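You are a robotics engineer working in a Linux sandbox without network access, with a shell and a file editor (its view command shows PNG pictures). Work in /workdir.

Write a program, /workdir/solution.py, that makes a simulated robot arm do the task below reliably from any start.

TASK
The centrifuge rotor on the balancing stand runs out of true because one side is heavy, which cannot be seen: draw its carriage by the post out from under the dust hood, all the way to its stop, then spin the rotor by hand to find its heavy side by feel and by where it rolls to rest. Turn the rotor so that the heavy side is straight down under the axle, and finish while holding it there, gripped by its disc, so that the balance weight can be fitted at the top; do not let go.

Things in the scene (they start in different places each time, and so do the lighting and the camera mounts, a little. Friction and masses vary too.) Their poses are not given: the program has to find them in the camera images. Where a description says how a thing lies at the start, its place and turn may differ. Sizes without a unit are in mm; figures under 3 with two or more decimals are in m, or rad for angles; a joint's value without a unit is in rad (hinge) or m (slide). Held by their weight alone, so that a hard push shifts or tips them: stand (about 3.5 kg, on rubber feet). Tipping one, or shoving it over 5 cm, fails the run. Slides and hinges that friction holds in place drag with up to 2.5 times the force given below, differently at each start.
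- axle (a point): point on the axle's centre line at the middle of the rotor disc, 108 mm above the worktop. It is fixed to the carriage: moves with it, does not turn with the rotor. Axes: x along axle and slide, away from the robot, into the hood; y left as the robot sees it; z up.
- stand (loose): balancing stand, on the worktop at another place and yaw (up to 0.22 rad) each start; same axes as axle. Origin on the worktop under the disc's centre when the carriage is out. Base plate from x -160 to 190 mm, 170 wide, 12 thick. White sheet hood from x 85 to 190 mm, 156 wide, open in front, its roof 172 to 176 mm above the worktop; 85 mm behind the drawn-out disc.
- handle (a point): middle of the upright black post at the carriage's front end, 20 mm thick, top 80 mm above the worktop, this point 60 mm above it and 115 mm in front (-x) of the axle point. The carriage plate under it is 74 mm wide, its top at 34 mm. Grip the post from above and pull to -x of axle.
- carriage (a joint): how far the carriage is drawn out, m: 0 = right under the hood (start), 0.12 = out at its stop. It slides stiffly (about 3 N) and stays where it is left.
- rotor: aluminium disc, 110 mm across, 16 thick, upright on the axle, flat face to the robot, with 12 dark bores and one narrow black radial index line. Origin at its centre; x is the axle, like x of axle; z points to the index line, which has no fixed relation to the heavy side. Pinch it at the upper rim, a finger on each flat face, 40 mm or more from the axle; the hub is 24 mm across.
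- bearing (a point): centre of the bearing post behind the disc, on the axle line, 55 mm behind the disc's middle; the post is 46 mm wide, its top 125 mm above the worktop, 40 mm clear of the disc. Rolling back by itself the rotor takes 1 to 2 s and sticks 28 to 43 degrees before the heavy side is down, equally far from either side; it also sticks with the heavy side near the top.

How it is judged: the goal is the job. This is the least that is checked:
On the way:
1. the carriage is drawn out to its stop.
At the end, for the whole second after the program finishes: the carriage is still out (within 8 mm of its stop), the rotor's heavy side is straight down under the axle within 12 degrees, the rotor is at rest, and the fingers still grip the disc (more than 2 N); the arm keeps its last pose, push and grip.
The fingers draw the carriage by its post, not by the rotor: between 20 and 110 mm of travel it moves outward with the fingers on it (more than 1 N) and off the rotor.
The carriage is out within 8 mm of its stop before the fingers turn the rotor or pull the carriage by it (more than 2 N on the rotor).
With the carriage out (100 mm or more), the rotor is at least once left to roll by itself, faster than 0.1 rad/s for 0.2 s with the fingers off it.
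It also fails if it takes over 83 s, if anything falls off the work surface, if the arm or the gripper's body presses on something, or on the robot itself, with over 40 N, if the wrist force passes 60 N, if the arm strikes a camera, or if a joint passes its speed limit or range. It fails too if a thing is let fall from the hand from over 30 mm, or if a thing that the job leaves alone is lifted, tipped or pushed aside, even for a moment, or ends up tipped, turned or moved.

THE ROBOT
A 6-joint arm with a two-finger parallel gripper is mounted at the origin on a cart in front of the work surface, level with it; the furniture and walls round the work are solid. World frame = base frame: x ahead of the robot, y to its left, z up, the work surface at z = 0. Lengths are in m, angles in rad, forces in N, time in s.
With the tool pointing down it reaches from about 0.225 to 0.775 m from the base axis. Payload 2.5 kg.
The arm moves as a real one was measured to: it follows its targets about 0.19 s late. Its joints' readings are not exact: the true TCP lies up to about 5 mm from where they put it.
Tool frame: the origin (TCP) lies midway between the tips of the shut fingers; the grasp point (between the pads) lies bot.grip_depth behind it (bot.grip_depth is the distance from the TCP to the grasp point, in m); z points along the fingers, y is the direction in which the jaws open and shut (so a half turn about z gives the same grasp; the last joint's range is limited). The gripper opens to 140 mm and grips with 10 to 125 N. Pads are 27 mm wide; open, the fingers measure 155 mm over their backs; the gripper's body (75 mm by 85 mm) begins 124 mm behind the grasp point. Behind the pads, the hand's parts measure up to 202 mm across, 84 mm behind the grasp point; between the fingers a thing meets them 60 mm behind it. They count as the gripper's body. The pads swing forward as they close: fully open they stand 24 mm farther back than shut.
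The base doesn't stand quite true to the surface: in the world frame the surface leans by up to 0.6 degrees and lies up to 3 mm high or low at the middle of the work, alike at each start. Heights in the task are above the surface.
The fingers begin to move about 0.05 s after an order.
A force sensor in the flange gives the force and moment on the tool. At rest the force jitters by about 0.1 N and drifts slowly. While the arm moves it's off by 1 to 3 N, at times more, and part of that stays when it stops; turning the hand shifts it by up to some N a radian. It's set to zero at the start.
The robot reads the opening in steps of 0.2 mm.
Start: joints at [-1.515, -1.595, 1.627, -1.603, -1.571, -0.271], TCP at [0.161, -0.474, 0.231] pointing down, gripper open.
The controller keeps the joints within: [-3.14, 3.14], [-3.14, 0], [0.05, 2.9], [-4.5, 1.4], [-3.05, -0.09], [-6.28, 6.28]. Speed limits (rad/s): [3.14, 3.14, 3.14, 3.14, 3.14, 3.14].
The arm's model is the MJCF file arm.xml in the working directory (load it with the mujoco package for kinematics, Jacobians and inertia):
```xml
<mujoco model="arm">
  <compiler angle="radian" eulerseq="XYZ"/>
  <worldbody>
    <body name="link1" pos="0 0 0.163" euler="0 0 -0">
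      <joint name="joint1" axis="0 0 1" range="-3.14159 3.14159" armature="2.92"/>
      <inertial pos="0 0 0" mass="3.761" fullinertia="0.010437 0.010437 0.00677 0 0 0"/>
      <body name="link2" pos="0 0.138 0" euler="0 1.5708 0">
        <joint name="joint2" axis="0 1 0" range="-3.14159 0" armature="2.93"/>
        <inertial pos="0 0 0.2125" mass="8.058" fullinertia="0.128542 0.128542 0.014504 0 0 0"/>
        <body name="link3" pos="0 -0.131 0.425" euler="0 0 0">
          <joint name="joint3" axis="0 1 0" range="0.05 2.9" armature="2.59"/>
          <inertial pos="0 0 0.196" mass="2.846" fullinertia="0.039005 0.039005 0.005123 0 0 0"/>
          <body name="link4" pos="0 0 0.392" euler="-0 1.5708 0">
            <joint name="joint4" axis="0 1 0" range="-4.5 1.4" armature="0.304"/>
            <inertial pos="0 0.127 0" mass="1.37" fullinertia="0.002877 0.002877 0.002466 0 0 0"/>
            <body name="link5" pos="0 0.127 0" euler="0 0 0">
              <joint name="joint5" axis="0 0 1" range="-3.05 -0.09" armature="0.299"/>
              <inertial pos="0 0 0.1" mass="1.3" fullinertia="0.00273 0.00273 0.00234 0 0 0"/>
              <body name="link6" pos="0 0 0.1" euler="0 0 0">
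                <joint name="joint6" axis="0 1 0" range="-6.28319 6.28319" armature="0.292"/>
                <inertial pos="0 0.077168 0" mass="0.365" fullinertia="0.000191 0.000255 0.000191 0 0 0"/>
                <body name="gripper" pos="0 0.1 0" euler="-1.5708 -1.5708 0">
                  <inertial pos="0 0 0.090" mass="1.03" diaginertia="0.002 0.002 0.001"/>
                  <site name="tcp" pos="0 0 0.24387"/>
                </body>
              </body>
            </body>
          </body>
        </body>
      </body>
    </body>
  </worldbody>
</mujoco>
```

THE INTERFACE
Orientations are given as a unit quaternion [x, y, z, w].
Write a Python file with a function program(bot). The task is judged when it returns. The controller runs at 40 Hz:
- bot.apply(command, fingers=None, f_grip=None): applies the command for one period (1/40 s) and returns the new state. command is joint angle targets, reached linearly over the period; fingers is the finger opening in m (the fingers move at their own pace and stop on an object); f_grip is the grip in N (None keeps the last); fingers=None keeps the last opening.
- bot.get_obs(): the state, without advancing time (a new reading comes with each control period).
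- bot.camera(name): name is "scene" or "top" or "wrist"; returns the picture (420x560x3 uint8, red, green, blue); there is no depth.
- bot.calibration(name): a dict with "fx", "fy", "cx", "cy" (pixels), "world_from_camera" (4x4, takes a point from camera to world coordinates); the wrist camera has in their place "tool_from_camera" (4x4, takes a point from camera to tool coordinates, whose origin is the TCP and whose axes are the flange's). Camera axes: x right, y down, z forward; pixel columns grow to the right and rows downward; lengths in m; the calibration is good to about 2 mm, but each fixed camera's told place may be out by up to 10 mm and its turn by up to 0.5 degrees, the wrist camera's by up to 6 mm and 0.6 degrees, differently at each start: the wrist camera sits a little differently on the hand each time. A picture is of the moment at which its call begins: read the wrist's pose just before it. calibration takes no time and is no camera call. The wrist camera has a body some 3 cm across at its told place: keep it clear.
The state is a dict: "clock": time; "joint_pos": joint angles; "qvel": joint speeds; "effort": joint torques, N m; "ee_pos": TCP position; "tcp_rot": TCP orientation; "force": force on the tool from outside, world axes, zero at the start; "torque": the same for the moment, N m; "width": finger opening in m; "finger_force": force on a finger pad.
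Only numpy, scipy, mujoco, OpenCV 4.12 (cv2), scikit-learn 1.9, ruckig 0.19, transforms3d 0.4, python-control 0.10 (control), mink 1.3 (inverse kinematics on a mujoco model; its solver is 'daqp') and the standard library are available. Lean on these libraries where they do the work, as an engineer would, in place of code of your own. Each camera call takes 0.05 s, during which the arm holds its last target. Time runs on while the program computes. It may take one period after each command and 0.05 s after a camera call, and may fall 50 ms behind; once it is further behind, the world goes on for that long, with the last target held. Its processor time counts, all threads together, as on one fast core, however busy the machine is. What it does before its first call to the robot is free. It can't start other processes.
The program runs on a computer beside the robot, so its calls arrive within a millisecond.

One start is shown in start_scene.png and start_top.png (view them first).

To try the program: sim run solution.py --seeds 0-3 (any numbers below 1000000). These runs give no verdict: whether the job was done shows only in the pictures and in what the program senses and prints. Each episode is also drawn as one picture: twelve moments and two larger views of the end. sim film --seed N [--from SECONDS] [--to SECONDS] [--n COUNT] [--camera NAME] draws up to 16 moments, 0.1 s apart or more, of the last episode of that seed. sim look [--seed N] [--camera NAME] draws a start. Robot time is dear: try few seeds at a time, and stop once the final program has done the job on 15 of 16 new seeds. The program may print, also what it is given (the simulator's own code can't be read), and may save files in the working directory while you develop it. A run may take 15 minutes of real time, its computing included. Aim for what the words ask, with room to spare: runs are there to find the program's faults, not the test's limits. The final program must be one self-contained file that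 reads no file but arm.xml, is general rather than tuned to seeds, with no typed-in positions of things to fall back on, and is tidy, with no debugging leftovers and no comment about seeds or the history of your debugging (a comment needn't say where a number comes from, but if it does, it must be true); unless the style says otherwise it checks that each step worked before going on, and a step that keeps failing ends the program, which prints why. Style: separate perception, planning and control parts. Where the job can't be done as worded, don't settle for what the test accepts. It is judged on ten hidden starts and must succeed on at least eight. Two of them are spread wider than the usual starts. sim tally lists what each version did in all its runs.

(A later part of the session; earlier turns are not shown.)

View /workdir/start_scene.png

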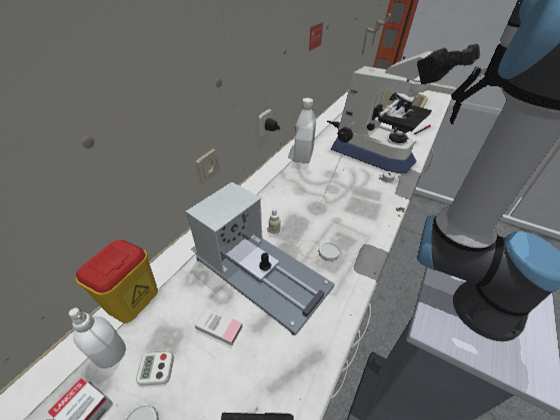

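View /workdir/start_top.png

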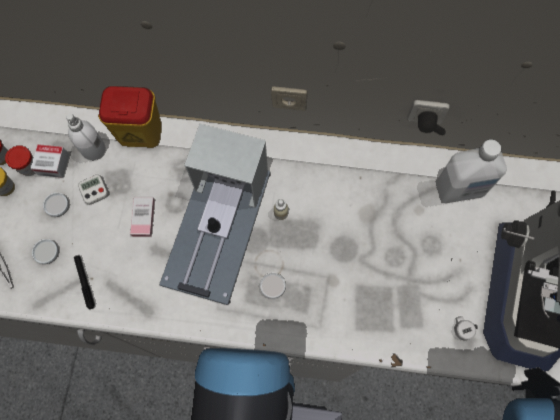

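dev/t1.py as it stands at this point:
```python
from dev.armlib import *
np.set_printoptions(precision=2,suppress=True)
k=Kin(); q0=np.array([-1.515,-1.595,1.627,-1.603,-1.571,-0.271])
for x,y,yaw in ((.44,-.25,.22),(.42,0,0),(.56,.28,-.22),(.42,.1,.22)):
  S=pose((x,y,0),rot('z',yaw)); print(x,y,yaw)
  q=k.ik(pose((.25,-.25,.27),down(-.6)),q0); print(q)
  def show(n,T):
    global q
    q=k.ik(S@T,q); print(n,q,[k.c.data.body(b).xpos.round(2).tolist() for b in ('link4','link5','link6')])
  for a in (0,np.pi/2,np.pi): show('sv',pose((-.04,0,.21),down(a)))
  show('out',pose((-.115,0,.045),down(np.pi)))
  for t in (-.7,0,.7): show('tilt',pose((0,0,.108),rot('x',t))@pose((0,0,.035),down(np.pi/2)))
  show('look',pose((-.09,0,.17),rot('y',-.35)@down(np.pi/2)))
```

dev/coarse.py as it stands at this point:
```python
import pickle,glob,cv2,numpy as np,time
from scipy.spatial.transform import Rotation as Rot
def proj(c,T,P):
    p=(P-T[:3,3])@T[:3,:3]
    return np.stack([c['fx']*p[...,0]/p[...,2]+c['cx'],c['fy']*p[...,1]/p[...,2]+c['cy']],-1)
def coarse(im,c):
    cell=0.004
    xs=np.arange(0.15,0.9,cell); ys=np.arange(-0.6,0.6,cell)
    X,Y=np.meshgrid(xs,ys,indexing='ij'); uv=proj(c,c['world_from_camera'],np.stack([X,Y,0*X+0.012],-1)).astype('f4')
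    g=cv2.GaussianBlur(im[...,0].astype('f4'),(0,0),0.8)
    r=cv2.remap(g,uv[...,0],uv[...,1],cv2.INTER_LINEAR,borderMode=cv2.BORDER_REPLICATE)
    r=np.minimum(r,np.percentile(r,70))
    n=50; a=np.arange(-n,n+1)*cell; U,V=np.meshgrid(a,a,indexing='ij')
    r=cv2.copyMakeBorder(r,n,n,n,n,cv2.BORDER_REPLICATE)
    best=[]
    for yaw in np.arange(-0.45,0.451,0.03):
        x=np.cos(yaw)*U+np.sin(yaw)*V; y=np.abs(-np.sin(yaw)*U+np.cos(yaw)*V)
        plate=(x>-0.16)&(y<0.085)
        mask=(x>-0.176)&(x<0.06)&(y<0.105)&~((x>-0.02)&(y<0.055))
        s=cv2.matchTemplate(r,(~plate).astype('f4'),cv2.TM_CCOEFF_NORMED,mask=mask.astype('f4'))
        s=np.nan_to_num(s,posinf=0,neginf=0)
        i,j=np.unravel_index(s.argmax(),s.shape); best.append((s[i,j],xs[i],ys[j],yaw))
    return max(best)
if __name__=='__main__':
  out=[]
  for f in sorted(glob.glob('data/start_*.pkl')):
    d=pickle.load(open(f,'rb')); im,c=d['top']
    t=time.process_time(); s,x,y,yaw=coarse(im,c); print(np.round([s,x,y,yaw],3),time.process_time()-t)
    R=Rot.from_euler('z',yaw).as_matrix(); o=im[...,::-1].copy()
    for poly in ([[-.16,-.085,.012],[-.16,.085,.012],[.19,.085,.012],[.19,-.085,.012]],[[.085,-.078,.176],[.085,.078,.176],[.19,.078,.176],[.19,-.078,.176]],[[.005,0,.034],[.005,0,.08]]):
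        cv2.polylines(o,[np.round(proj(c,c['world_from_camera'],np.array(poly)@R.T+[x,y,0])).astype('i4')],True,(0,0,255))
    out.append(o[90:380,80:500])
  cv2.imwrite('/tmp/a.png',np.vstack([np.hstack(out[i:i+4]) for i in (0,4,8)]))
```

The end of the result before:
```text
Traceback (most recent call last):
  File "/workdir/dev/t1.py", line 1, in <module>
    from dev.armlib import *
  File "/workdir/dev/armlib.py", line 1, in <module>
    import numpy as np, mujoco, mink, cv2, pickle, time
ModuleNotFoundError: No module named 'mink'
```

```bash
cd /workdir; python -m pip list 2>/dev/null; which -a python python3 sim; cat > dev/imp.py <<'E'
def program(bot):
    import importlib
    for m in ('mink','ruckig','daqp','control','sklearn','transforms3d'):
        try: print(m,importlib.import_module(m).__name__)
        except Exception as e: print(m,repr(e))
E
sim run dev/imp.py --seeds 0; for m in ruckig scipy sklearn mujoco matplotlib; do python -c "import $m" 2>&1 | tail -1; done
```

```text
/bin/python
/bin/python3
/bin/sim
seed 0: ran (1.3 s)
  peaks (forces smoothed over 0.04 s; joint_speed as a share of its limit): {'wrist_N': 0.02, 'joint_speed': 0.0}
  printed:
    mink mink
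    ruckig ruckig
    daqp daqp
    control control
    sklearn sklearn
    transforms3d transforms3d
1 run
ImportError: libstdc++.so.6: cannot open shared object file: No such file or directory
```

```bash
cd /workdir; mkdir -p /tmp/stub; cat > /tmp/stub/mink.py <<'E'
"""Offline stand-in for the few mink calls used (mink exists only inside sim run)."""
import numpy as np, mujoco
from scipy.spatial.transform import Rotation
class SE3:
    def __init__(s,T): s.T=T
    @staticmethod
    def from_matrix(T): return SE3(np.array(T))
    def as_matrix(s): return s.T
class Configuration:
    def __init__(s,m): s.model=m; s.data=mujoco.MjData(m)
    def update(s,q): s.data.qpos[:]=q; mujoco.mj_kinematics(s.model,s.data); mujoco.mj_comPos(s.model,s.data)
    @property
    def q(s): return s.data.qpos.copy()
    def get_transform_frame_to_world(s,n,t):
        o=getattr(s.data,t)(n); T=np.eye(4); T[:3,3]=o.xpos; T[:3,:3]=o.xmat.reshape(3,3); return SE3(T)
    def integrate_inplace(s,v,dt): s.update(s.q+v*dt)
class FrameTask:
    def __init__(s,*a,**k): pass
    def set_target(s,T): s.T=T.T
    def compute_error(s,c):
        T=c.get_transform_frame_to_world('tcp','site').T
        return np.r_[s.T[:3,3]-T[:3,3],Rotation.from_matrix(s.T[:3,:3]@T[:3,:3].T).as_rotvec()]
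def solve_ik(c,tasks,dt,solver,damping=0,**k):
    J=np.zeros((6,6)); mujoco.mj_jacSite(c.model,c.data,J[:3],J[3:],0)
    return np.linalg.solve(J.T@J+damping*np.eye(6),J.T@tasks[0].compute_error(c))/dt
E
PYTHONPATH=.:/tmp/stub python dev/t1.py
```

```text
Traceback (most recent call last):
  File "/workdir/dev/t1.py", line 1, in <module>
    from dev.armlib import *
  File "/workdir/dev/armlib.py", line 1, in <module>
    import numpy as np, mujoco, mink, cv2, pickle, time
ModuleNotFoundError: No module named 'cv2'
```

```bash
cd /workdir; echo $PYTHONPATH; cat > py <<'E'
#!/bin/bash
PYTHONPATH=/workdir:/tmp/stub:$PYTHONPATH exec python "$@"
E
mv py dev/py; chmod +x dev/py; dev/py dev/t1.py
```

```text
0.44 -0.25 0.22
[-1.17 -1.96  1.81 -1.42 -1.57 -0.57]
sv [-0.86 -1.65  1.73 -1.65 -1.57 -1.08] [[0.24, -0.27, 0.55], [0.34, -0.18, 0.55], [0.4, -0.26, 0.55]]
sv [-0.86 -1.65  1.73 -1.65 -1.57 -2.65] [[0.24, -0.27, 0.55], [0.34, -0.18, 0.55], [0.4, -0.26, 0.55]]
sv [-0.86 -1.65  1.73 -1.65 -1.57 -4.22] [[0.24, -0.27, 0.55], [0.34, -0.18, 0.55], [0.4, -0.26, 0.55]]
out [-1.02 -1.65  2.18 -2.1  -1.57 -4.38] [[0.17, -0.26, 0.39], [0.28, -0.19, 0.39], [0.33, -0.28, 0.39]]
tilt [-0.38 -1.67  2.3  -2.65 -2.13 -2.31] [[0.26, -0.1, 0.35], [0.3, 0.02, 0.35], [0.39, -0.01, 0.4]]
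tilt [-0.78 -1.55  1.81 -1.83 -1.57 -2.58] [[0.28, -0.27, 0.49], [0.37, -0.18, 0.49], [0.44, -0.25, 0.49]]
tilt [-0.97 -1.04  1.21 -1.08 -1.33 -2.85] [[0.34, -0.49, 0.46], [0.45, -0.42, 0.46], [0.49, -0.49, 0.4]]
look [-1.26 -1.88  2.08 -1.81 -1.22 -3.04] [[0.09, -0.24, 0.49], [0.21, -0.2, 0.49], [0.24, -0.3, 0.49]]
0.42 0 0
[-1.17 -1.96  1.81 -1.42 -1.57 -0.57]
sv [-0.36 -1.9   1.93 -1.6  -1.57 -0.36] [[0.24, -0.08, 0.55], [0.29, 0.04, 0.55], [0.38, 0.0, 0.55]]
sv [-0.36 -1.9   1.93 -1.6  -1.57 -1.93] [[0.24, -0.08, 0.55], [0.29, 0.04, 0.55], [0.38, 0.0, 0.55]]
sv [-0.36 -1.9   1.93 -1.6  -1.57 -3.5 ] [[0.24, -0.08, 0.55], [0.29, 0.04, 0.55], [0.38, 0.0, 0.55]]
out [-0.45 -2.02  2.43 -1.98 -1.57 -3.6 ] [[0.16, -0.07, 0.39], [0.22, 0.04, 0.39], [0.3, -0.0, 0.39]]
tilt [ 0.25 -1.53  1.98 -1.82 -2.25 -1.25] [[0.36, 0.1, 0.42], [0.33, 0.22, 0.42], [0.42, 0.24, 0.4]]
tilt [-0.32 -1.77  2.01 -1.81 -1.57 -1.9 ] [[0.28, -0.09, 0.49], [0.33, 0.03, 0.49], [0.42, 0.0, 0.49]]
tilt [-0.81 -1.54  1.9  -1.38 -1.11 -2.51] [[0.27, -0.27, 0.45], [0.36, -0.18, 0.45], [0.42, -0.24, 0.4]]
look [-0.68 -2.43  2.37 -1.78 -1.35 -2.22] [[0.06, -0.04, 0.47], [0.14, 0.06, 0.47], [0.21, 0.0, 0.49]]
0.56 0.28 -0.22
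[-1.17 -1.96  1.81 -1.42 -1.57 -0.57]
sv [ 0.28 -1.36  1.42 -1.63 -1.57  0.5 ] [[0.46, 0.14, 0.55], [0.42, 0.26, 0.55], [0.52, 0.29, 0.55]]
sv [ 0.28 -1.36  1.42 -1.63 -1.57 -1.07] [[0.46, 0.14, 0.55], [0.42, 0.26, 0.55], [0.52, 0.29, 0.55]]
sv [ 0.28 -1.36  1.42 -1.63 -1.57 -2.64] [[0.46, 0.14, 0.55], [0.42, 0.26, 0.55], [0.52, 0.29, 0.55]]
out [ 0.35 -1.37  1.88 -2.08 -1.57 -2.57] [[0.4, 0.15, 0.39], [0.35, 0.27, 0.39], [0.45, 0.31, 0.39]]
tilt [ 0.53 -0.74  0.75 -1.05 -2.06 -0.68] [[0.6, 0.36, 0.45], [0.54, 0.47, 0.45], [0.61, 0.52, 0.4]]
tilt [ 0.25 -1.26  1.47 -1.78 -1.57 -1.1 ] [[0.49, 0.13, 0.49], [0.46, 0.26, 0.49], [0.56, 0.28, 0.49]]
tilt [-0.18 -1.46  1.97 -2.11 -0.87 -1.52] [[0.39, -0.06, 0.39], [0.41, 0.06, 0.39], [0.51, 0.04, 0.4]]
look [ 0.46 -1.58  1.9  -2.17 -1.79 -0.92] [[0.33, 0.17, 0.47], [0.27, 0.28, 0.47], [0.36, 0.33, 0.49]]
0.42 0.1 0.22
[-1.17 -1.96  1.81 -1.42 -1.57 -0.57]
sv [-0.11 -1.87  1.91 -1.61 -1.57 -0.33] [[0.27, -0.02, 0.55], [0.28, 0.1, 0.55], [0.38, 0.09, 0.55]]
sv [-0.11 -1.87  1.91 -1.61 -1.57 -1.9 ] [[0.27, -0.02, 0.55], [0.28, 0.1, 0.55], [0.38, 0.09, 0.55]]
sv [-0.11 -1.87  1.91 -1.61 -1.57 -3.48] [[0.27, -0.02, 0.55], [0.28, 0.1, 0.55], [0.38, 0.09, 0.55]]
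out [-0.2  -1.98  2.41 -2.   -1.57 -3.56] [[0.18, -0.03, 0.39], [0.21, 0.09, 0.39], [0.31, 0.07, 0.39]]
tilt [ 0.47 -1.5   1.95 -1.81 -2.24 -1.24] [[0.34, 0.18, 0.42], [0.28, 0.29, 0.42], [0.37, 0.34, 0.4]]
tilt [-0.08 -1.74  1.98 -1.82 -1.57 -1.87] [[0.31, -0.02, 0.49], [0.32, 0.11, 0.49], [0.42, 0.1, 0.49]]
tilt [-0.56 -1.52  1.88 -1.4  -1.09 -2.48] [[0.33, -0.2, 0.45], [0.4, -0.09, 0.45], [0.47, -0.14, 0.4]]
look [-0.4  -2.38  2.36 -1.84 -1.37 -2.16] [[0.08, -0.03, 0.46], [0.13, 0.09, 0.46], [0.22, 0.05, 0.49]]
```

```bash
cd /workdir; cat > dev/survey_main.py <<'E'
def program(b):
    bot=Rec(b); k=Kin()
    s,x,y,yaw=coarse(bot.camera('top'),bot.calibration('top')); bot.camera('scene')
    S=pose((x,y,0),rot('z',yaw)); q=bot.get_obs()['joint_pos']
    def go(T,wait=14,shot=True):
        nonlocal q
        g=k.ik(T,q)
        for c in profile(q,g,[1.3]*3+[2.2]*3,[2.5]*3+[5]*3,25): bot.apply(c)
        q=g
        for _ in range(wait): bot.apply(q)
        if shot: bot.camera('wrist')
    T=k.fk(q); T[:3,3]=(.19,-.3,.27); go(T,0,False)
    for a,p in ((0,(-.05,0,.21)),(np.pi/2,(-.04,-.03,.21)),(np.pi,(0,0,.21)),(np.pi,(0.005,0,.12))): go(S@pose(p,down(a)))
    go(S@pose((.0,-.03,.17),rot('y',-.3)@down(np.pi/2)))
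    bot.save('sv')
E
(cat dev/armlib.py; sed '/__main__/,$d' dev/coarse.py; cat dev/survey_main.py) > dev/survey.py; sim run dev/survey.py --seeds 0,5,11
dev/py -c "
import pickle,glob,cv2,numpy as np
rows=[]
for f in sorted(glob.glob('data/sv_*')):
    log,pics=pickle.load(open(f,'rb')); w=[p[1][...,::-1] for p in pics if p[0]=='wrist']; rows.append(np.hstack([w[0],w[1],w[2],w[4]]))
cv2.imwrite('/tmp/a.png',np.vstack(rows))"
```

View /tmp/a.png

```text
seed 0: ran (10.95 s, 0.33 s of it while the program computed)
  peaks (forces smoothed over 0.04 s; joint_speed as a share of its limit): {'wrist_N': 1.55, 'joint_speed': 0.68}
seed 5: ran (10.91 s, 0.31 s of it while the program computed)
  peaks (forces smoothed over 0.04 s; joint_speed as a share of its limit): {'wrist_N': 1.48, 'joint_speed': 0.68}
seed 11: ran (10.58 s, 0.33 s of it while the program computed)
  peaks (forces smoothed over 0.04 s; joint_speed as a share of its limit): {'wrist_N': 1.48, 'joint_speed': 0.68}
seed 0 drawn, picture: /workdir/pics/film_16_0.png
seed 5 drawn, picture: /workdir/pics/film_16_5.png
seed 11 drawn, picture: /workdir/pics/film_16_11.png
3 run
```

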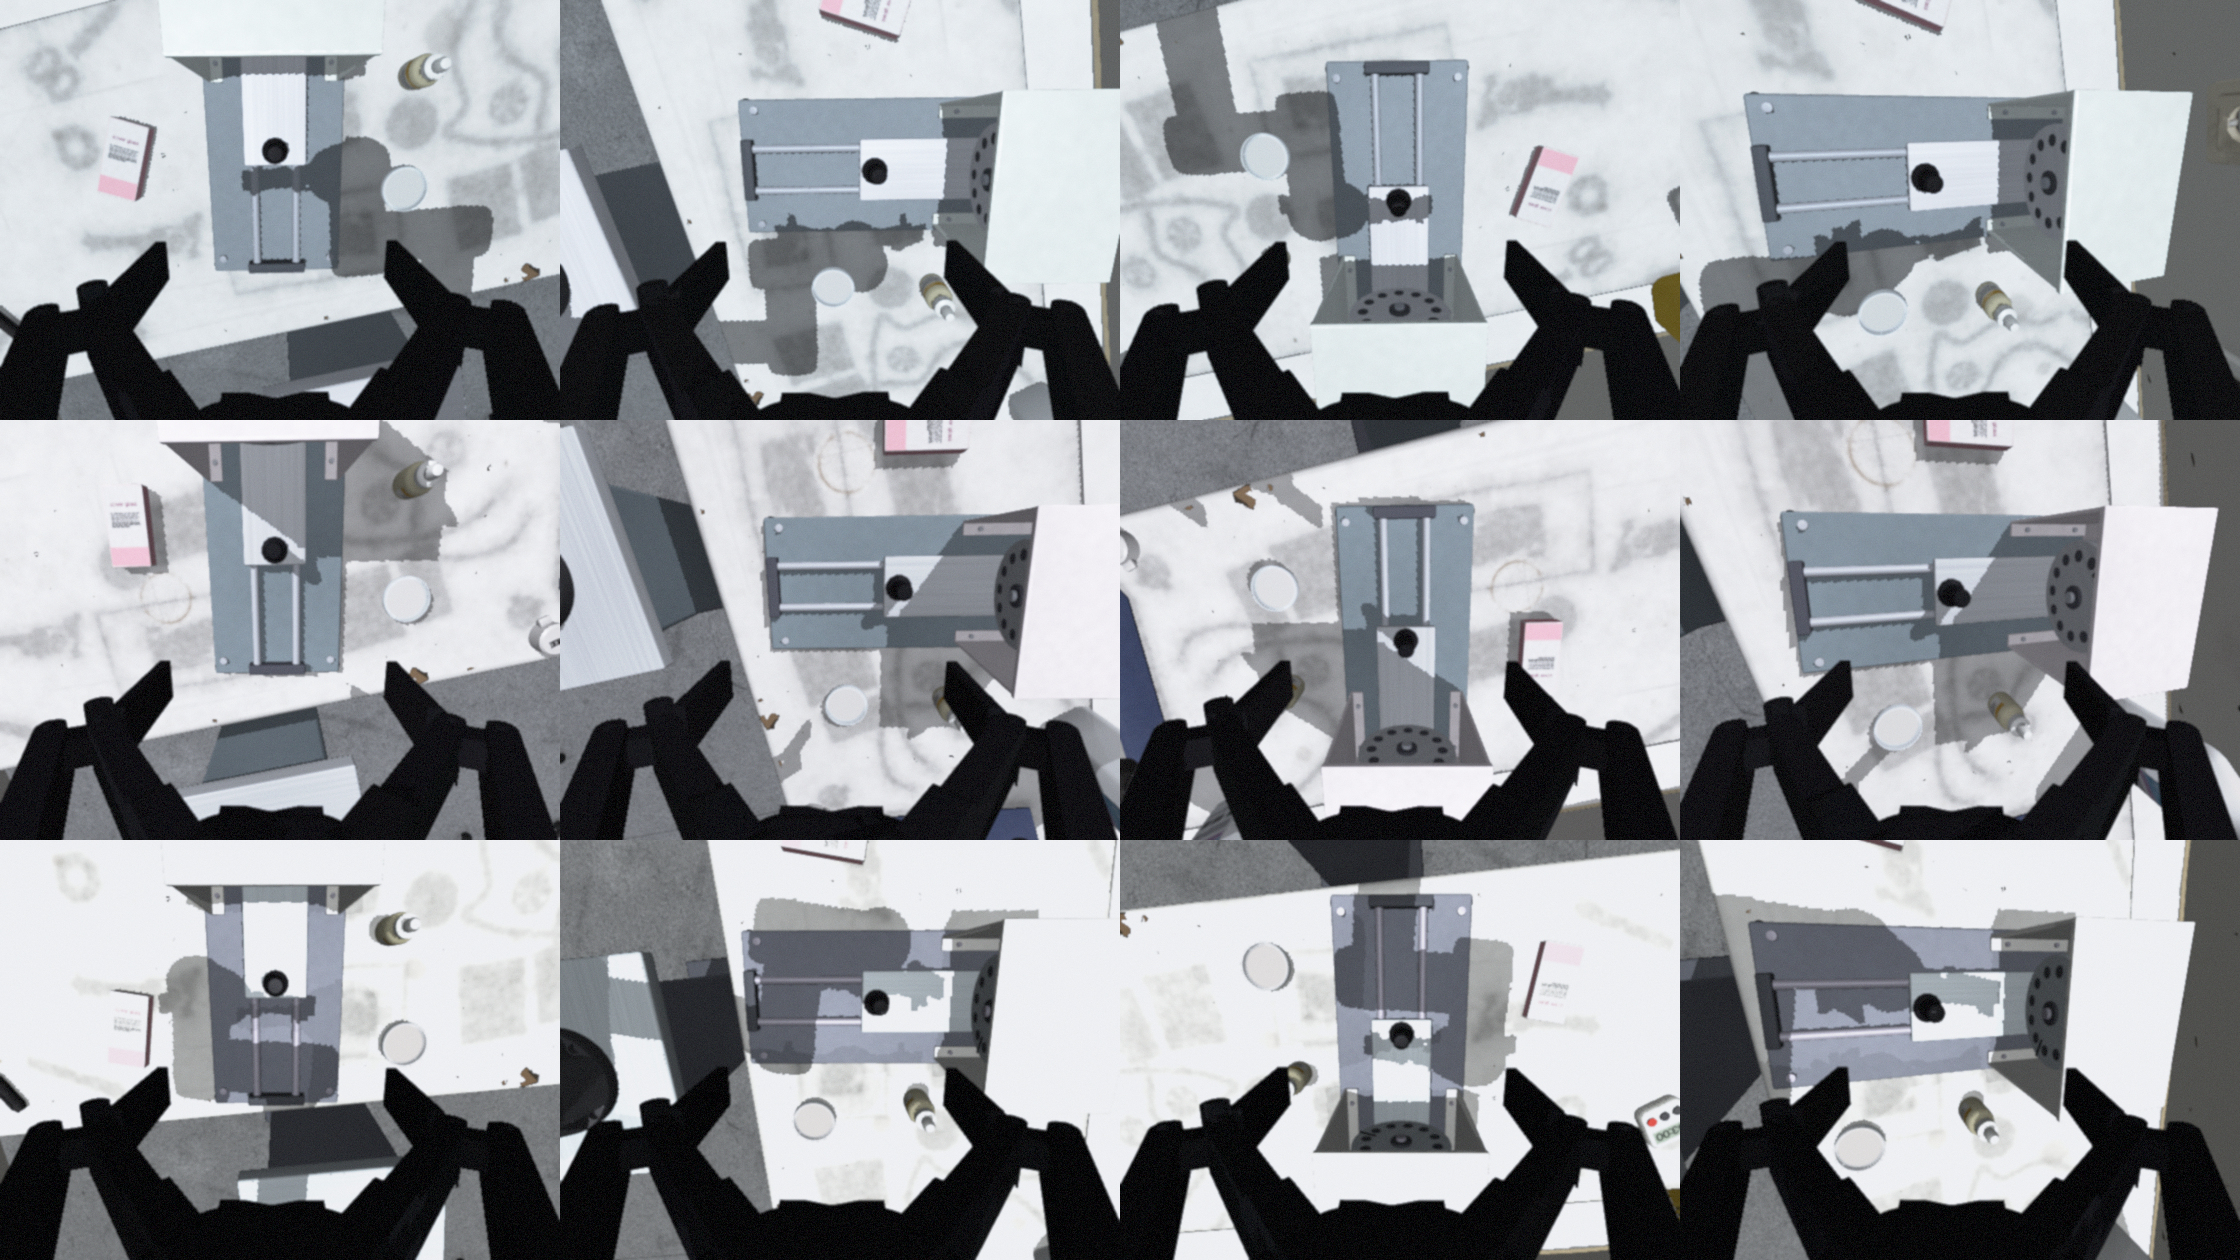

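```bash
cd /workdir; dev/py -c "
import pickle,glob,cv2,numpy as np
rows=[]
for f in sorted(glob.glob('data/sv_*'))[1:]:
    log,pics=pickle.load(open(f,'rb')); w=[p[1][...,::-1] for p in pics if p[0]=='wrist']; rows.append(cv2.resize(np.hstack([w[3][20:280,170:390],w[4][40:300,60:420]]),None,fx=3,fy=3,interpolation=cv2.INTER_CUBIC))
cv2.imwrite('/tmp/a.png',np.vstack(rows))
import matplotlib; matplotlib.use('Agg'); import matplotlib.pyplot as P
f,a=P.subplots(4,1,figsize=(14,10)); t=[o['clock'] for o in log]
a[0].plot(t,[o['force'] for o in log]);a[1].plot(t,[o['torque'] for o in log]);a[2].plot(t,[o['joint_pos'] for o in log]);a[2].plot(t,[o['cmd'] for o in log],':');a[3].plot(t,[o['joint_pos']-o['cmd'] for o in log]);a[3].set_ylim(-.01,.01);P.savefig('/tmp/b.png')
"
```

View /tmp/a.png

View /tmp/b.png

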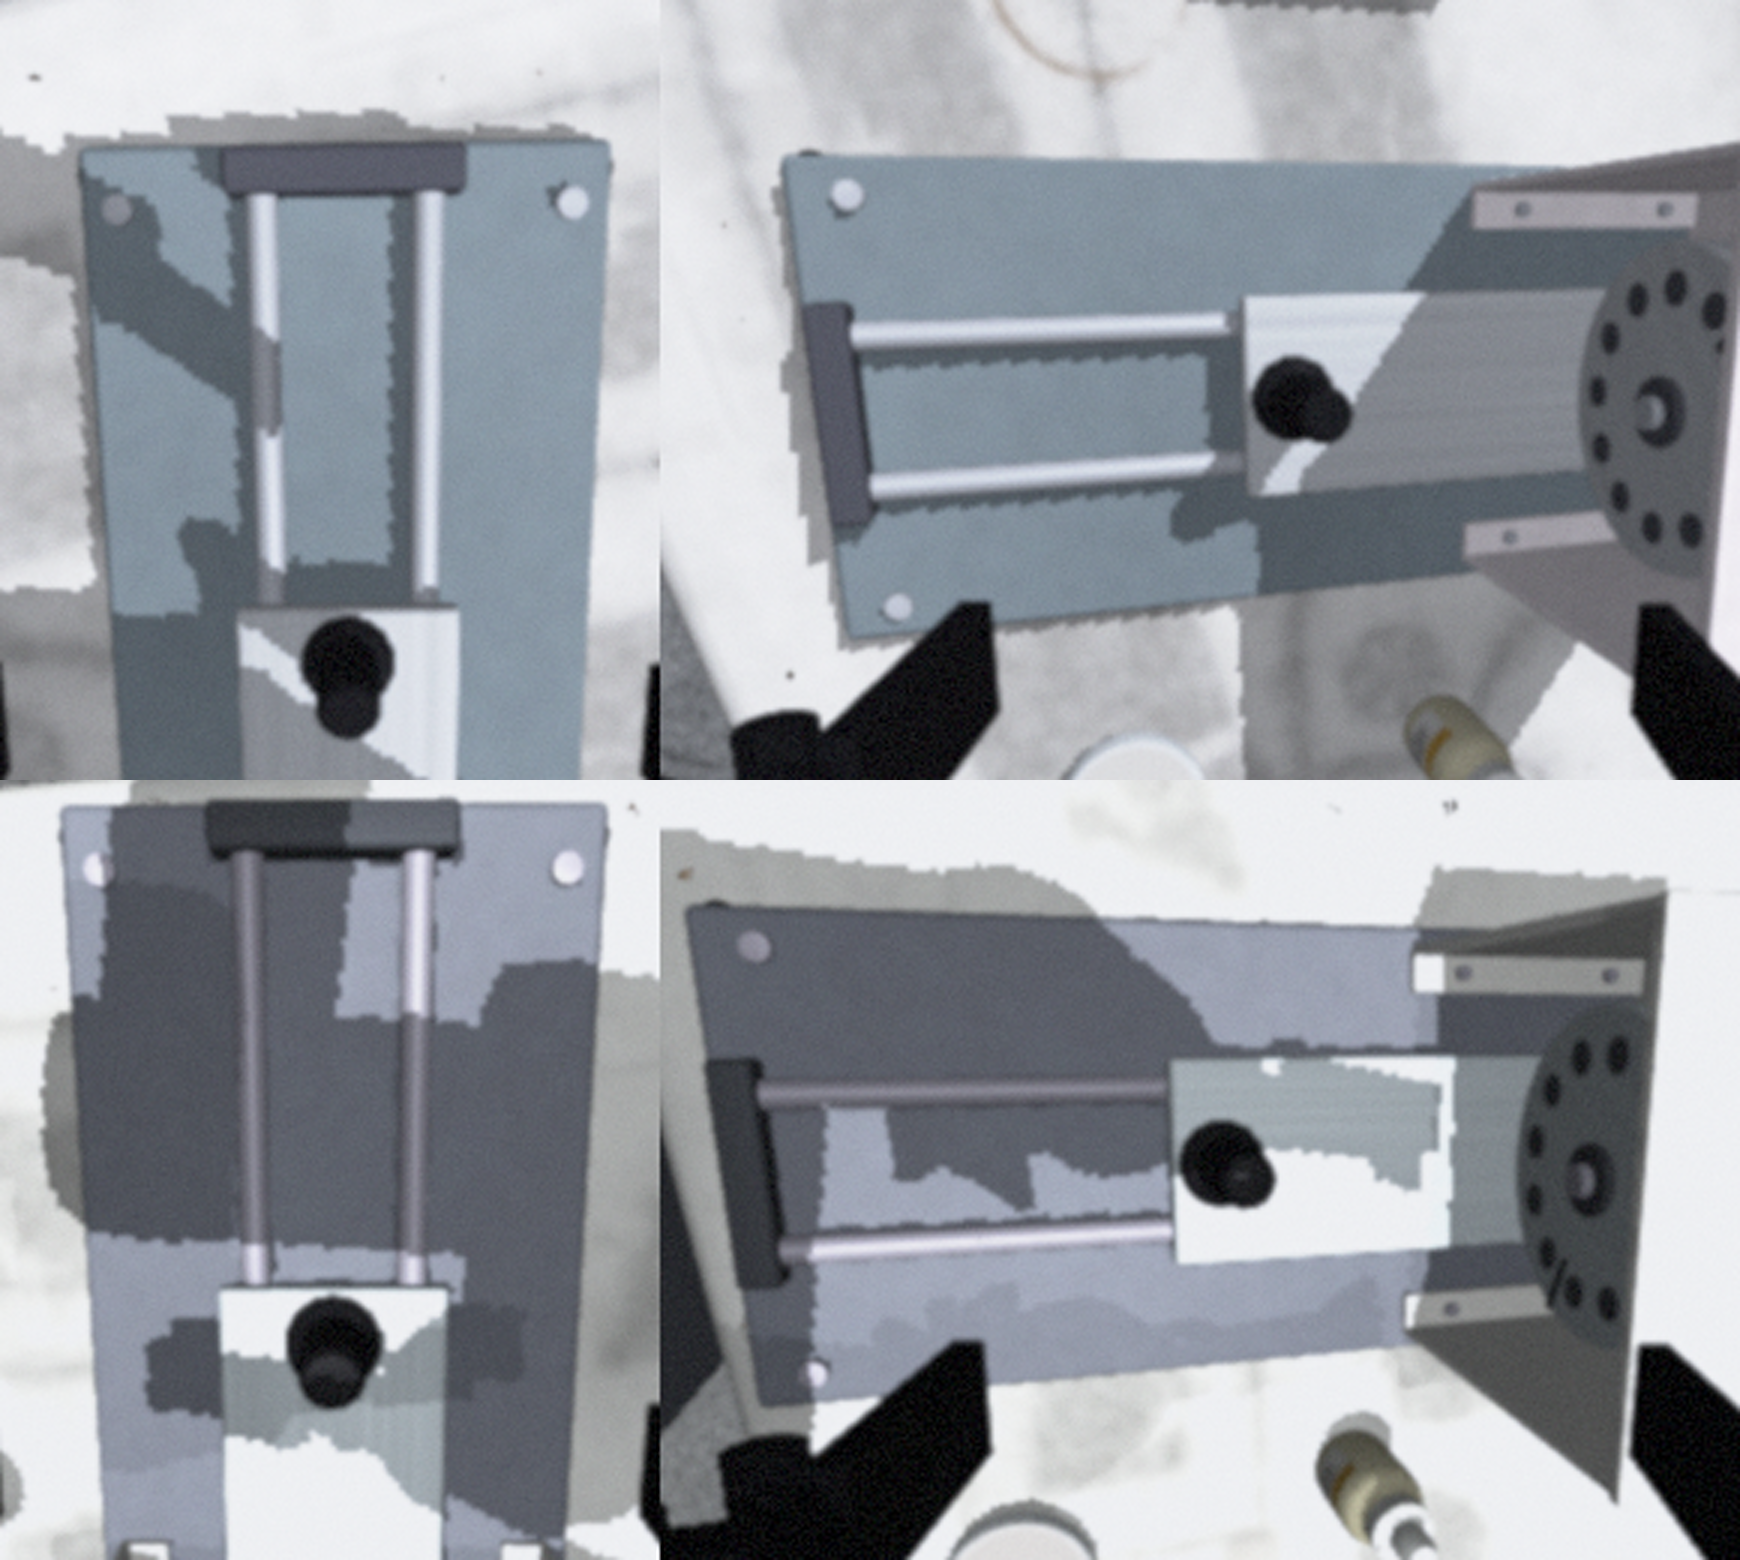

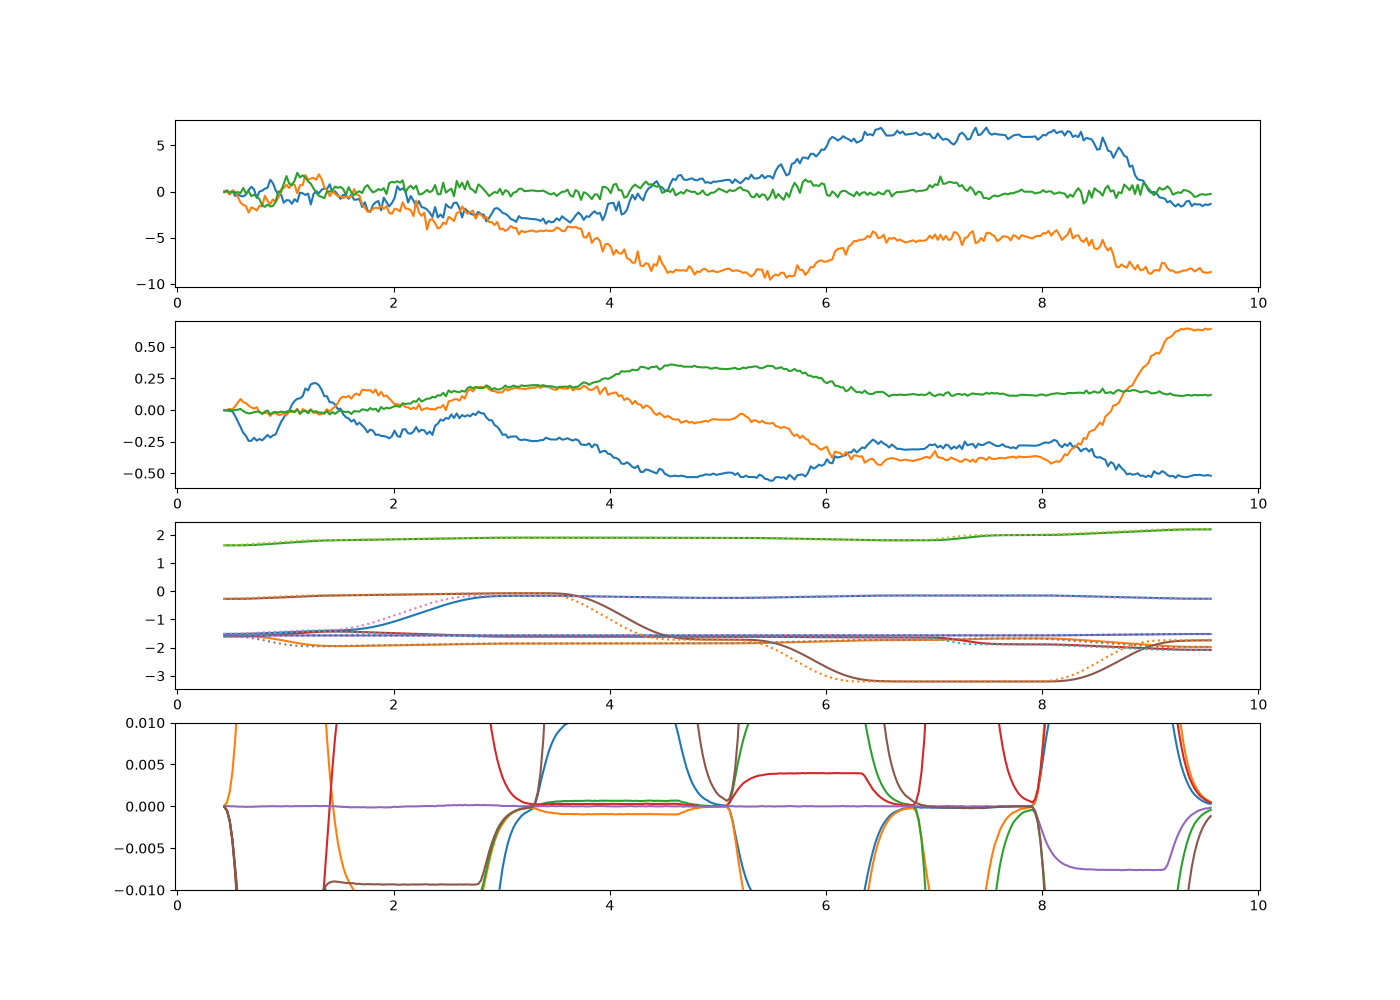

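```bash
cd /workdir; cat > dev/fit.py <<'E'
from dev.armlib import *
from dev.coarse import coarse,proj
import glob
from scipy.optimize import least_squares
from scipy.ndimage import map_coordinates
np.set_printoptions(precision=2,suppress=True,linewidth=160)
def twist(v): return pose(v[:3],Rotation.from_rotvec(v[3:6]).as_matrix())
def edges(travel=0,front=-0.133):
    cx=0.12-travel; L=[]
    for s in (1,-1):
        L+=[((-.15,s*.085,.012),(.07,s*.085,.012),(0,s,0),0),((-.16,s*.045,.012),(-.16,s*.08,.012),(-1,0,0),1),
            ((cx-.128,s*.037,.034),(cx-.05,s*.037,.034),(0,-s,0),2)]
    L+=[((cx+front,-.034,.034),(cx+front,.034,.034),(1,0,0),3),((.085,-.07,.175),(.085,.07,.175),(1,0,0),4)]
    P=[];D=[];N=[];G=[]
    for a,b,n,g in L:
        a=np.array(a);b=np.array(b);l=np.linalg.norm(b-a)
        for p in np.linspace(a,b,int(l/.006)+1): P.append(p);D.append((b-a)/l);N.append(n);G.append(g)
    return np.array(P),np.array(D),np.array(N,float),np.array(G)
def samp(g,uv): return map_coordinates(g,[uv[...,1],uv[...,0]],order=1,mode='nearest')
def normals(c,C,P,D,N):
    uv=proj(c,C,P); t=proj(c,C,P+1e-3*D)-uv; n=np.stack([-t[:,1],t[:,0]],1); n/=np.linalg.norm(n,axis=1)[:,None]
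    return uv,n*np.sign(((proj(c,C,P+1e-3*N)-uv)*n).sum(1))[:,None]
def match(im,c,C,E):
    "C camera in stand frame"
    P,D,N,G=E
    lin=cv2.GaussianBlur(im[...,0].astype('f4'),(0,0),0.8); g=np.log(lin+10)
    best=(-1,)
    sh=np.stack(np.meshgrid(np.arange(-24,25,2),np.arange(-24,25,2)),-1).reshape(-1,1,2)
    for yaw in np.arange(-.04,.041,.02):
        Cy=pose(R=rot('z',yaw))@C; uv,n=normals(c,Cy,P,D,N)
        s=np.clip(samp(g,uv+sh+2*n)-samp(g,uv+sh-2*n),-.1,.3).mean(1)
        if s.max()>best[0]: best=(s.max(),Cy,uv+sh[s.argmax()],n)
    _,C,uv,n=best
    for w in (6,3.5,2.5):
        o=np.arange(-w,w+.01,.25); pts=uv[:,None]+o[:,None]*n[:,None]
        hi=samp(lin,pts+.75*n[:,None]); lo=samp(lin,pts-.75*n[:,None]); gr=hi-lo
        i=gr.argmax(1); r=np.arange(len(i))
        ok=(i>0)&(i<len(o)-1)&(gr[r,i]>5)&(samp(lin,pts[r,i]-2*n)>25)&((uv>3)&(uv<[556,416])).all(1)
        m=pts[r,i][ok]
        f=lambda v: np.r_[((proj(c,twist(v)@C,P[ok])-m)*n[ok]).sum(1),v/np.r_[[.02]*2,.005,[.01]*2,.02]]
        C=twist(least_squares(f,np.zeros(6),loss='cauchy',f_scale=.7,x_scale=.01).x)@C
        res=((proj(c,C,P[ok])-m)*n[ok]).sum(1); nn=n[ok]
        uv,n=normals(c,C,P,D,N)
    keep=np.abs(res)<1.5
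    return P[ok][keep],m[keep],nn[keep],G[ok][keep],res[keep]
def tcp(o): return pose(o['ee_pos'],Rotation.from_quat(o['tcp_rot']).as_matrix())
def bundle(V,S,c):
    H=c['tool_from_camera']
    def f(v):
        Si=np.linalg.inv(S@twist(v[:6])); Hc=H@twist(v[6:])
        return np.concatenate([((proj(c,Si@T@Hc,P)-m)*n).sum(1)/3 for T,(P,m,n,*_) in V]+[v/np.r_[.03,.03,.004,.007,.007,.05,[.003]*3,[.006]*3]])
    r=least_squares(f,np.zeros(12),x_scale=.01); v=r.x
    return S@twist(v[:6]),H@twist(v[6:]),v,np.std(r.fun[:-12])*3,np.sqrt(np.diag(np.linalg.inv(r.jac.T@r.jac)))
if __name__=='__main__':
  rows=[]
  for f in sorted(glob.glob('data/sv_*')):
    log,pics=pickle.load(open(f,'rb')); s,x,y,yaw=coarse(pics[0][1],pics[0][2]); S=pose((x,y,0),rot('z',yaw))
    V=[];row=[]
    for n,im,c,o in pics[2:]:
        t=time.process_time(); M=match(im,c,np.linalg.inv(S)@tcp(o)@c['tool_from_camera'],edges()); V.append((tcp(o),M))
        print(len(M[0]),len(edges()[0]),[(int((M[3]==g).sum()),round(float(np.mean(M[4][M[3]==g])),2)) if (M[3]==g).any() else None for g in range(5)],round(time.process_time()-t,2))
        d=im[...,::-1].copy()
        for p in M[1]: cv2.circle(d,tuple(np.round(p).astype(int).tolist()),1,(0,0,255),-1)
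        row.append(d[:340,100:500])
    rows.append(np.hstack(row))
    for sel in ((0,1,2,3,4),(0,1,2),(0,4,2),(0,2),(4,2)):
        S2,H,v,rms,sd=bundle([V[i] for i in sel],S,c); print(sel,v*1e3,round(rms,2))
        if sel==(0,4,2): print('   sd',sd*1e3)
        if len(sel)==5:
            g=pics[2][1][...,1].astype(float)
            for s in (-1,1):
                P=np.array([[.0135,s*.07,-.024],[.0135,s*.07,-.034]]); uv=proj(c,H,P); u,vv=uv[1]
                r=int(round(vv)); xs=np.arange(int(u)-8,int(u)+9); d=np.abs(np.diff(g[r,xs])); d=d*(d>d.max()*.2)
                cc=int(round(uv[0,0]+s*4)); ys=np.arange(int(uv[0,1])-10,int(uv[0,1])+12); e=np.abs(np.diff(g[ys,cc])); e=e*(e>e.max()*.2)
                print('   tip du',((xs[:-1]+.5)@d/d.sum()-u).round(2),'dv',((ys[:-1]+.5)@e/e.sum()-uv[0,1]).round(2))
  cv2.imwrite('/tmp/a.png',np.vstack(rows))
E
dev/py dev/fit.py
```

View /tmp/a.png

```text
147 150 [(73, -0.08), (12, -0.16), (28, -0.29), (10, -0.59), (24, 0.06)] 0.12
148 150 [(74, -0.1), (12, -0.16), (28, -0.32), (11, -0.9), (23, 0.04)] 0.11
150 150 [(74, -0.09), (12, -0.15), (28, -0.32), (12, -0.89), (24, 0.09)] 0.12
128 150 [(74, 0.02), (12, -0.19), (27, -0.04), (12, -0.43), (3, 0.32)] 0.11
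138 150 [(64, -0.09), (11, -0.13), (28, -0.36), (11, -0.82), (24, 0.08)] 0.11
(0, 1, 2, 3, 4) [ 0.18  1.83  2.84  2.72 -3.86  2.51 -1.79 -5.32 -1.45 -1.53  3.66  9.14] 0.4
   tip du 3.92 dv 0.61
   tip du -1.44 dv 3.31
(0, 1, 2) [ 0.36  2.19  1.64  1.84 -5.64  9.69 -1.48 -5.22 -0.36 -0.74  3.64  1.59] 0.37
(0, 4, 2) [ 0.09  1.86  2.92  2.69 -3.9   4.63 -2.08 -4.69 -1.54  0.65  4.6   7.01] 0.42
   sd [0.42 0.25 1.76 5.67 4.6  5.48 1.41 1.31 1.67 3.42 3.38 4.64]
(0, 2) [ 0.23  2.14  1.41  1.26 -5.45 10.   -0.11 -4.76 -0.38  0.79  0.81  0.47] 0.35
(4, 2) [-0.31  1.09  1.41  2.42  1.81 10.45 -1.57 -3.12  0.26  5.12  1.69  0.93] 0.38
99 150 [(51, -0.04), (10, 0.15), (28, -0.15), (10, 0.02), None] 0.12
119 150 [(68, -0.06), (11, 0.13), (28, -0.22), (12, 0.26), None] 0.09
110 150 [(51, 0.0), (5, -0.25), (28, -0.06), (2, -1.07), (24, 0.02)] 0.12
93 150 [(63, -0.04), (4, -0.0), (26, -0.15), None, None] 0.1
118 150 [(65, 0.0), (5, -0.18), (27, -0.12), None, (21, -0.01)] 0.12
(0, 1, 2, 3, 4) [23.51  5.22 -3.94  2.88 10.35  6.7  -3.02 -3.69  3.39  5.8  -4.94 11.46] 1.14
   tip du 5.02 dv -1.97
   tip du 2.82 dv 1.71
(0, 1, 2) [25.02  6.34 -0.59  0.43  3.01 17.96 -2.8  -2.35 -0.93  7.04 -4.01 -1.74] 0.62
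(0, 4, 2) [23.73  5.44 -3.27  1.97  5.06  6.53 -3.04 -5.28  2.87  2.07 -4.39 11.8 ] 1.03
   sd [0.54 0.35 1.95 5.81 5.88 6.2  1.61 1.72 1.93 4.28 3.87 4.97]
(0, 2) [25.24  6.55 -0.55  0.77  2.76 14.04 -2.29 -2.65 -0.98  4.43 -5.25 -0.52] 0.36
(4, 2) [20.69  6.49  1.19  3.96  7.27 17.6  -4.5  -4.62 -0.48  6.23  0.17  1.7 ] 0.79
147 150 [(74, -0.07), (12, -0.18), (28, -0.28), (9, -0.83), (24, 0.06)] 0.1
145 150 [(74, -0.07), (12, -0.11), (28, -0.08), (9, -1.11), (22, 0.07)] 0.1
148 150 [(74, -0.05), (12, -0.19), (26, -0.26), (12, -1.18), (24, 0.06)] 0.1
124 150 [(73, 0.04), (12, -0.23), (27, -0.23), (12, -0.38), None] 0.1
142 150 [(67, -0.06), (12, -0.15), (28, -0.13), (11, -1.11), (24, 0.08)] 0.11
(0, 1, 2, 3, 4) [ 0.75  3.22  1.1   4.1  -5.99 -3.38 -1.49  2.04 -2.25 -4.69 -1.88  3.89] 0.42
   tip du 3.51 dv -1.59
   tip du -3.59 dv 1.66
(0, 1, 2) [ 0.8   3.48 -1.4   2.46 -5.84  0.68 -1.4   1.86 -0.35 -3.83 -1.59 -0.58] 0.39
(0, 4, 2) [ 0.76  3.29  0.18  2.93 -5.3  -3.86 -2.51  1.99 -1.73 -4.24  0.28  4.62] 0.43
   sd [0.43 0.25 1.76 5.71 4.64 5.47 1.42 1.31 1.68 3.41 3.38 4.62]
(0, 2) [ 0.74  3.52 -1.53  1.8  -5.16  0.29 -1.2   1.76 -0.45 -4.27 -2.02 -0.26] 0.39
(4, 2) [ 0.44  2.73 -0.85  2.46 -2.44  0.64 -2.37  2.63 -0.58 -2.19 -1.17 -0.43] 0.41
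```

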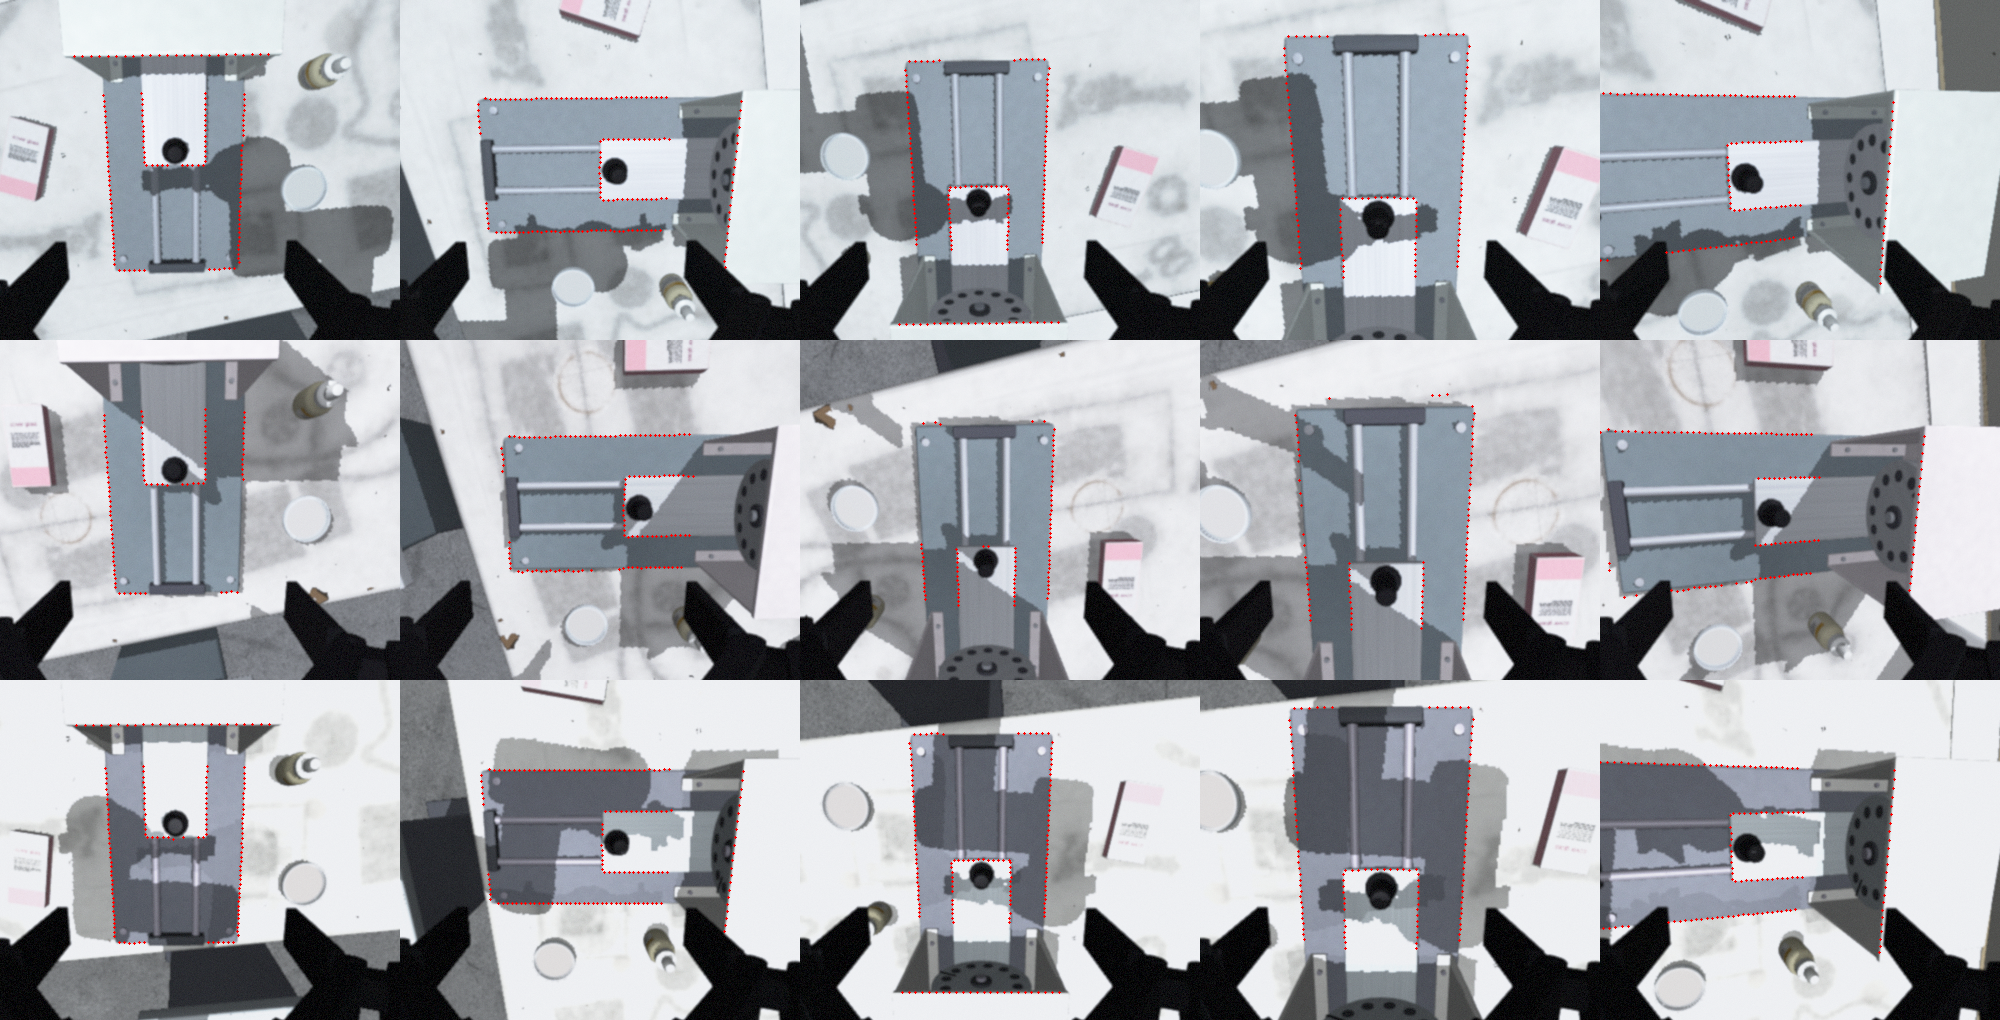

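```bash
cd /workdir; cat > dev/t2.py <<'E'
from dev.fit import *
out=[]
for f in sorted(glob.glob('data/sv_*'))[::2]:
    log,pics=pickle.load(open(f,'rb')); s,x,y,yaw=coarse(pics[0][1],pics[0][2]); S=pose((x,y,0),rot('z',yaw))
    V=[(tcp(o),match(im,c,np.linalg.inv(S)@tcp(o)@c['tool_from_camera'],edges(front=-.132))) for n,im,c,o in pics[2:]]
    S2,H,*_=bundle(V,S,pics[2][2])
    for k in (4,6):
        n,im,c,o=pics[k]; a=np.arange(-.065,.065,.00025); Y,Z=np.meshgrid(-a,-a)
        uv=proj(c,np.linalg.inv(S2)@tcp(o)@H,np.stack([0*Y+.112,Y,Z+.108],-1)).astype('f4')
        r=cv2.convertScaleAbs(cv2.remap(im[...,::-1].copy(),uv[...,0],uv[...,1],cv2.INTER_CUBIC),alpha=2)
        for rr in (12,40,55): cv2.circle(r,(260,260),rr*4,(0,0,255))
        out.append(r)
cv2.imwrite('/tmp/a.png',np.hstack(out))
E
dev/py dev/t2.py
```

View /tmp/a.png

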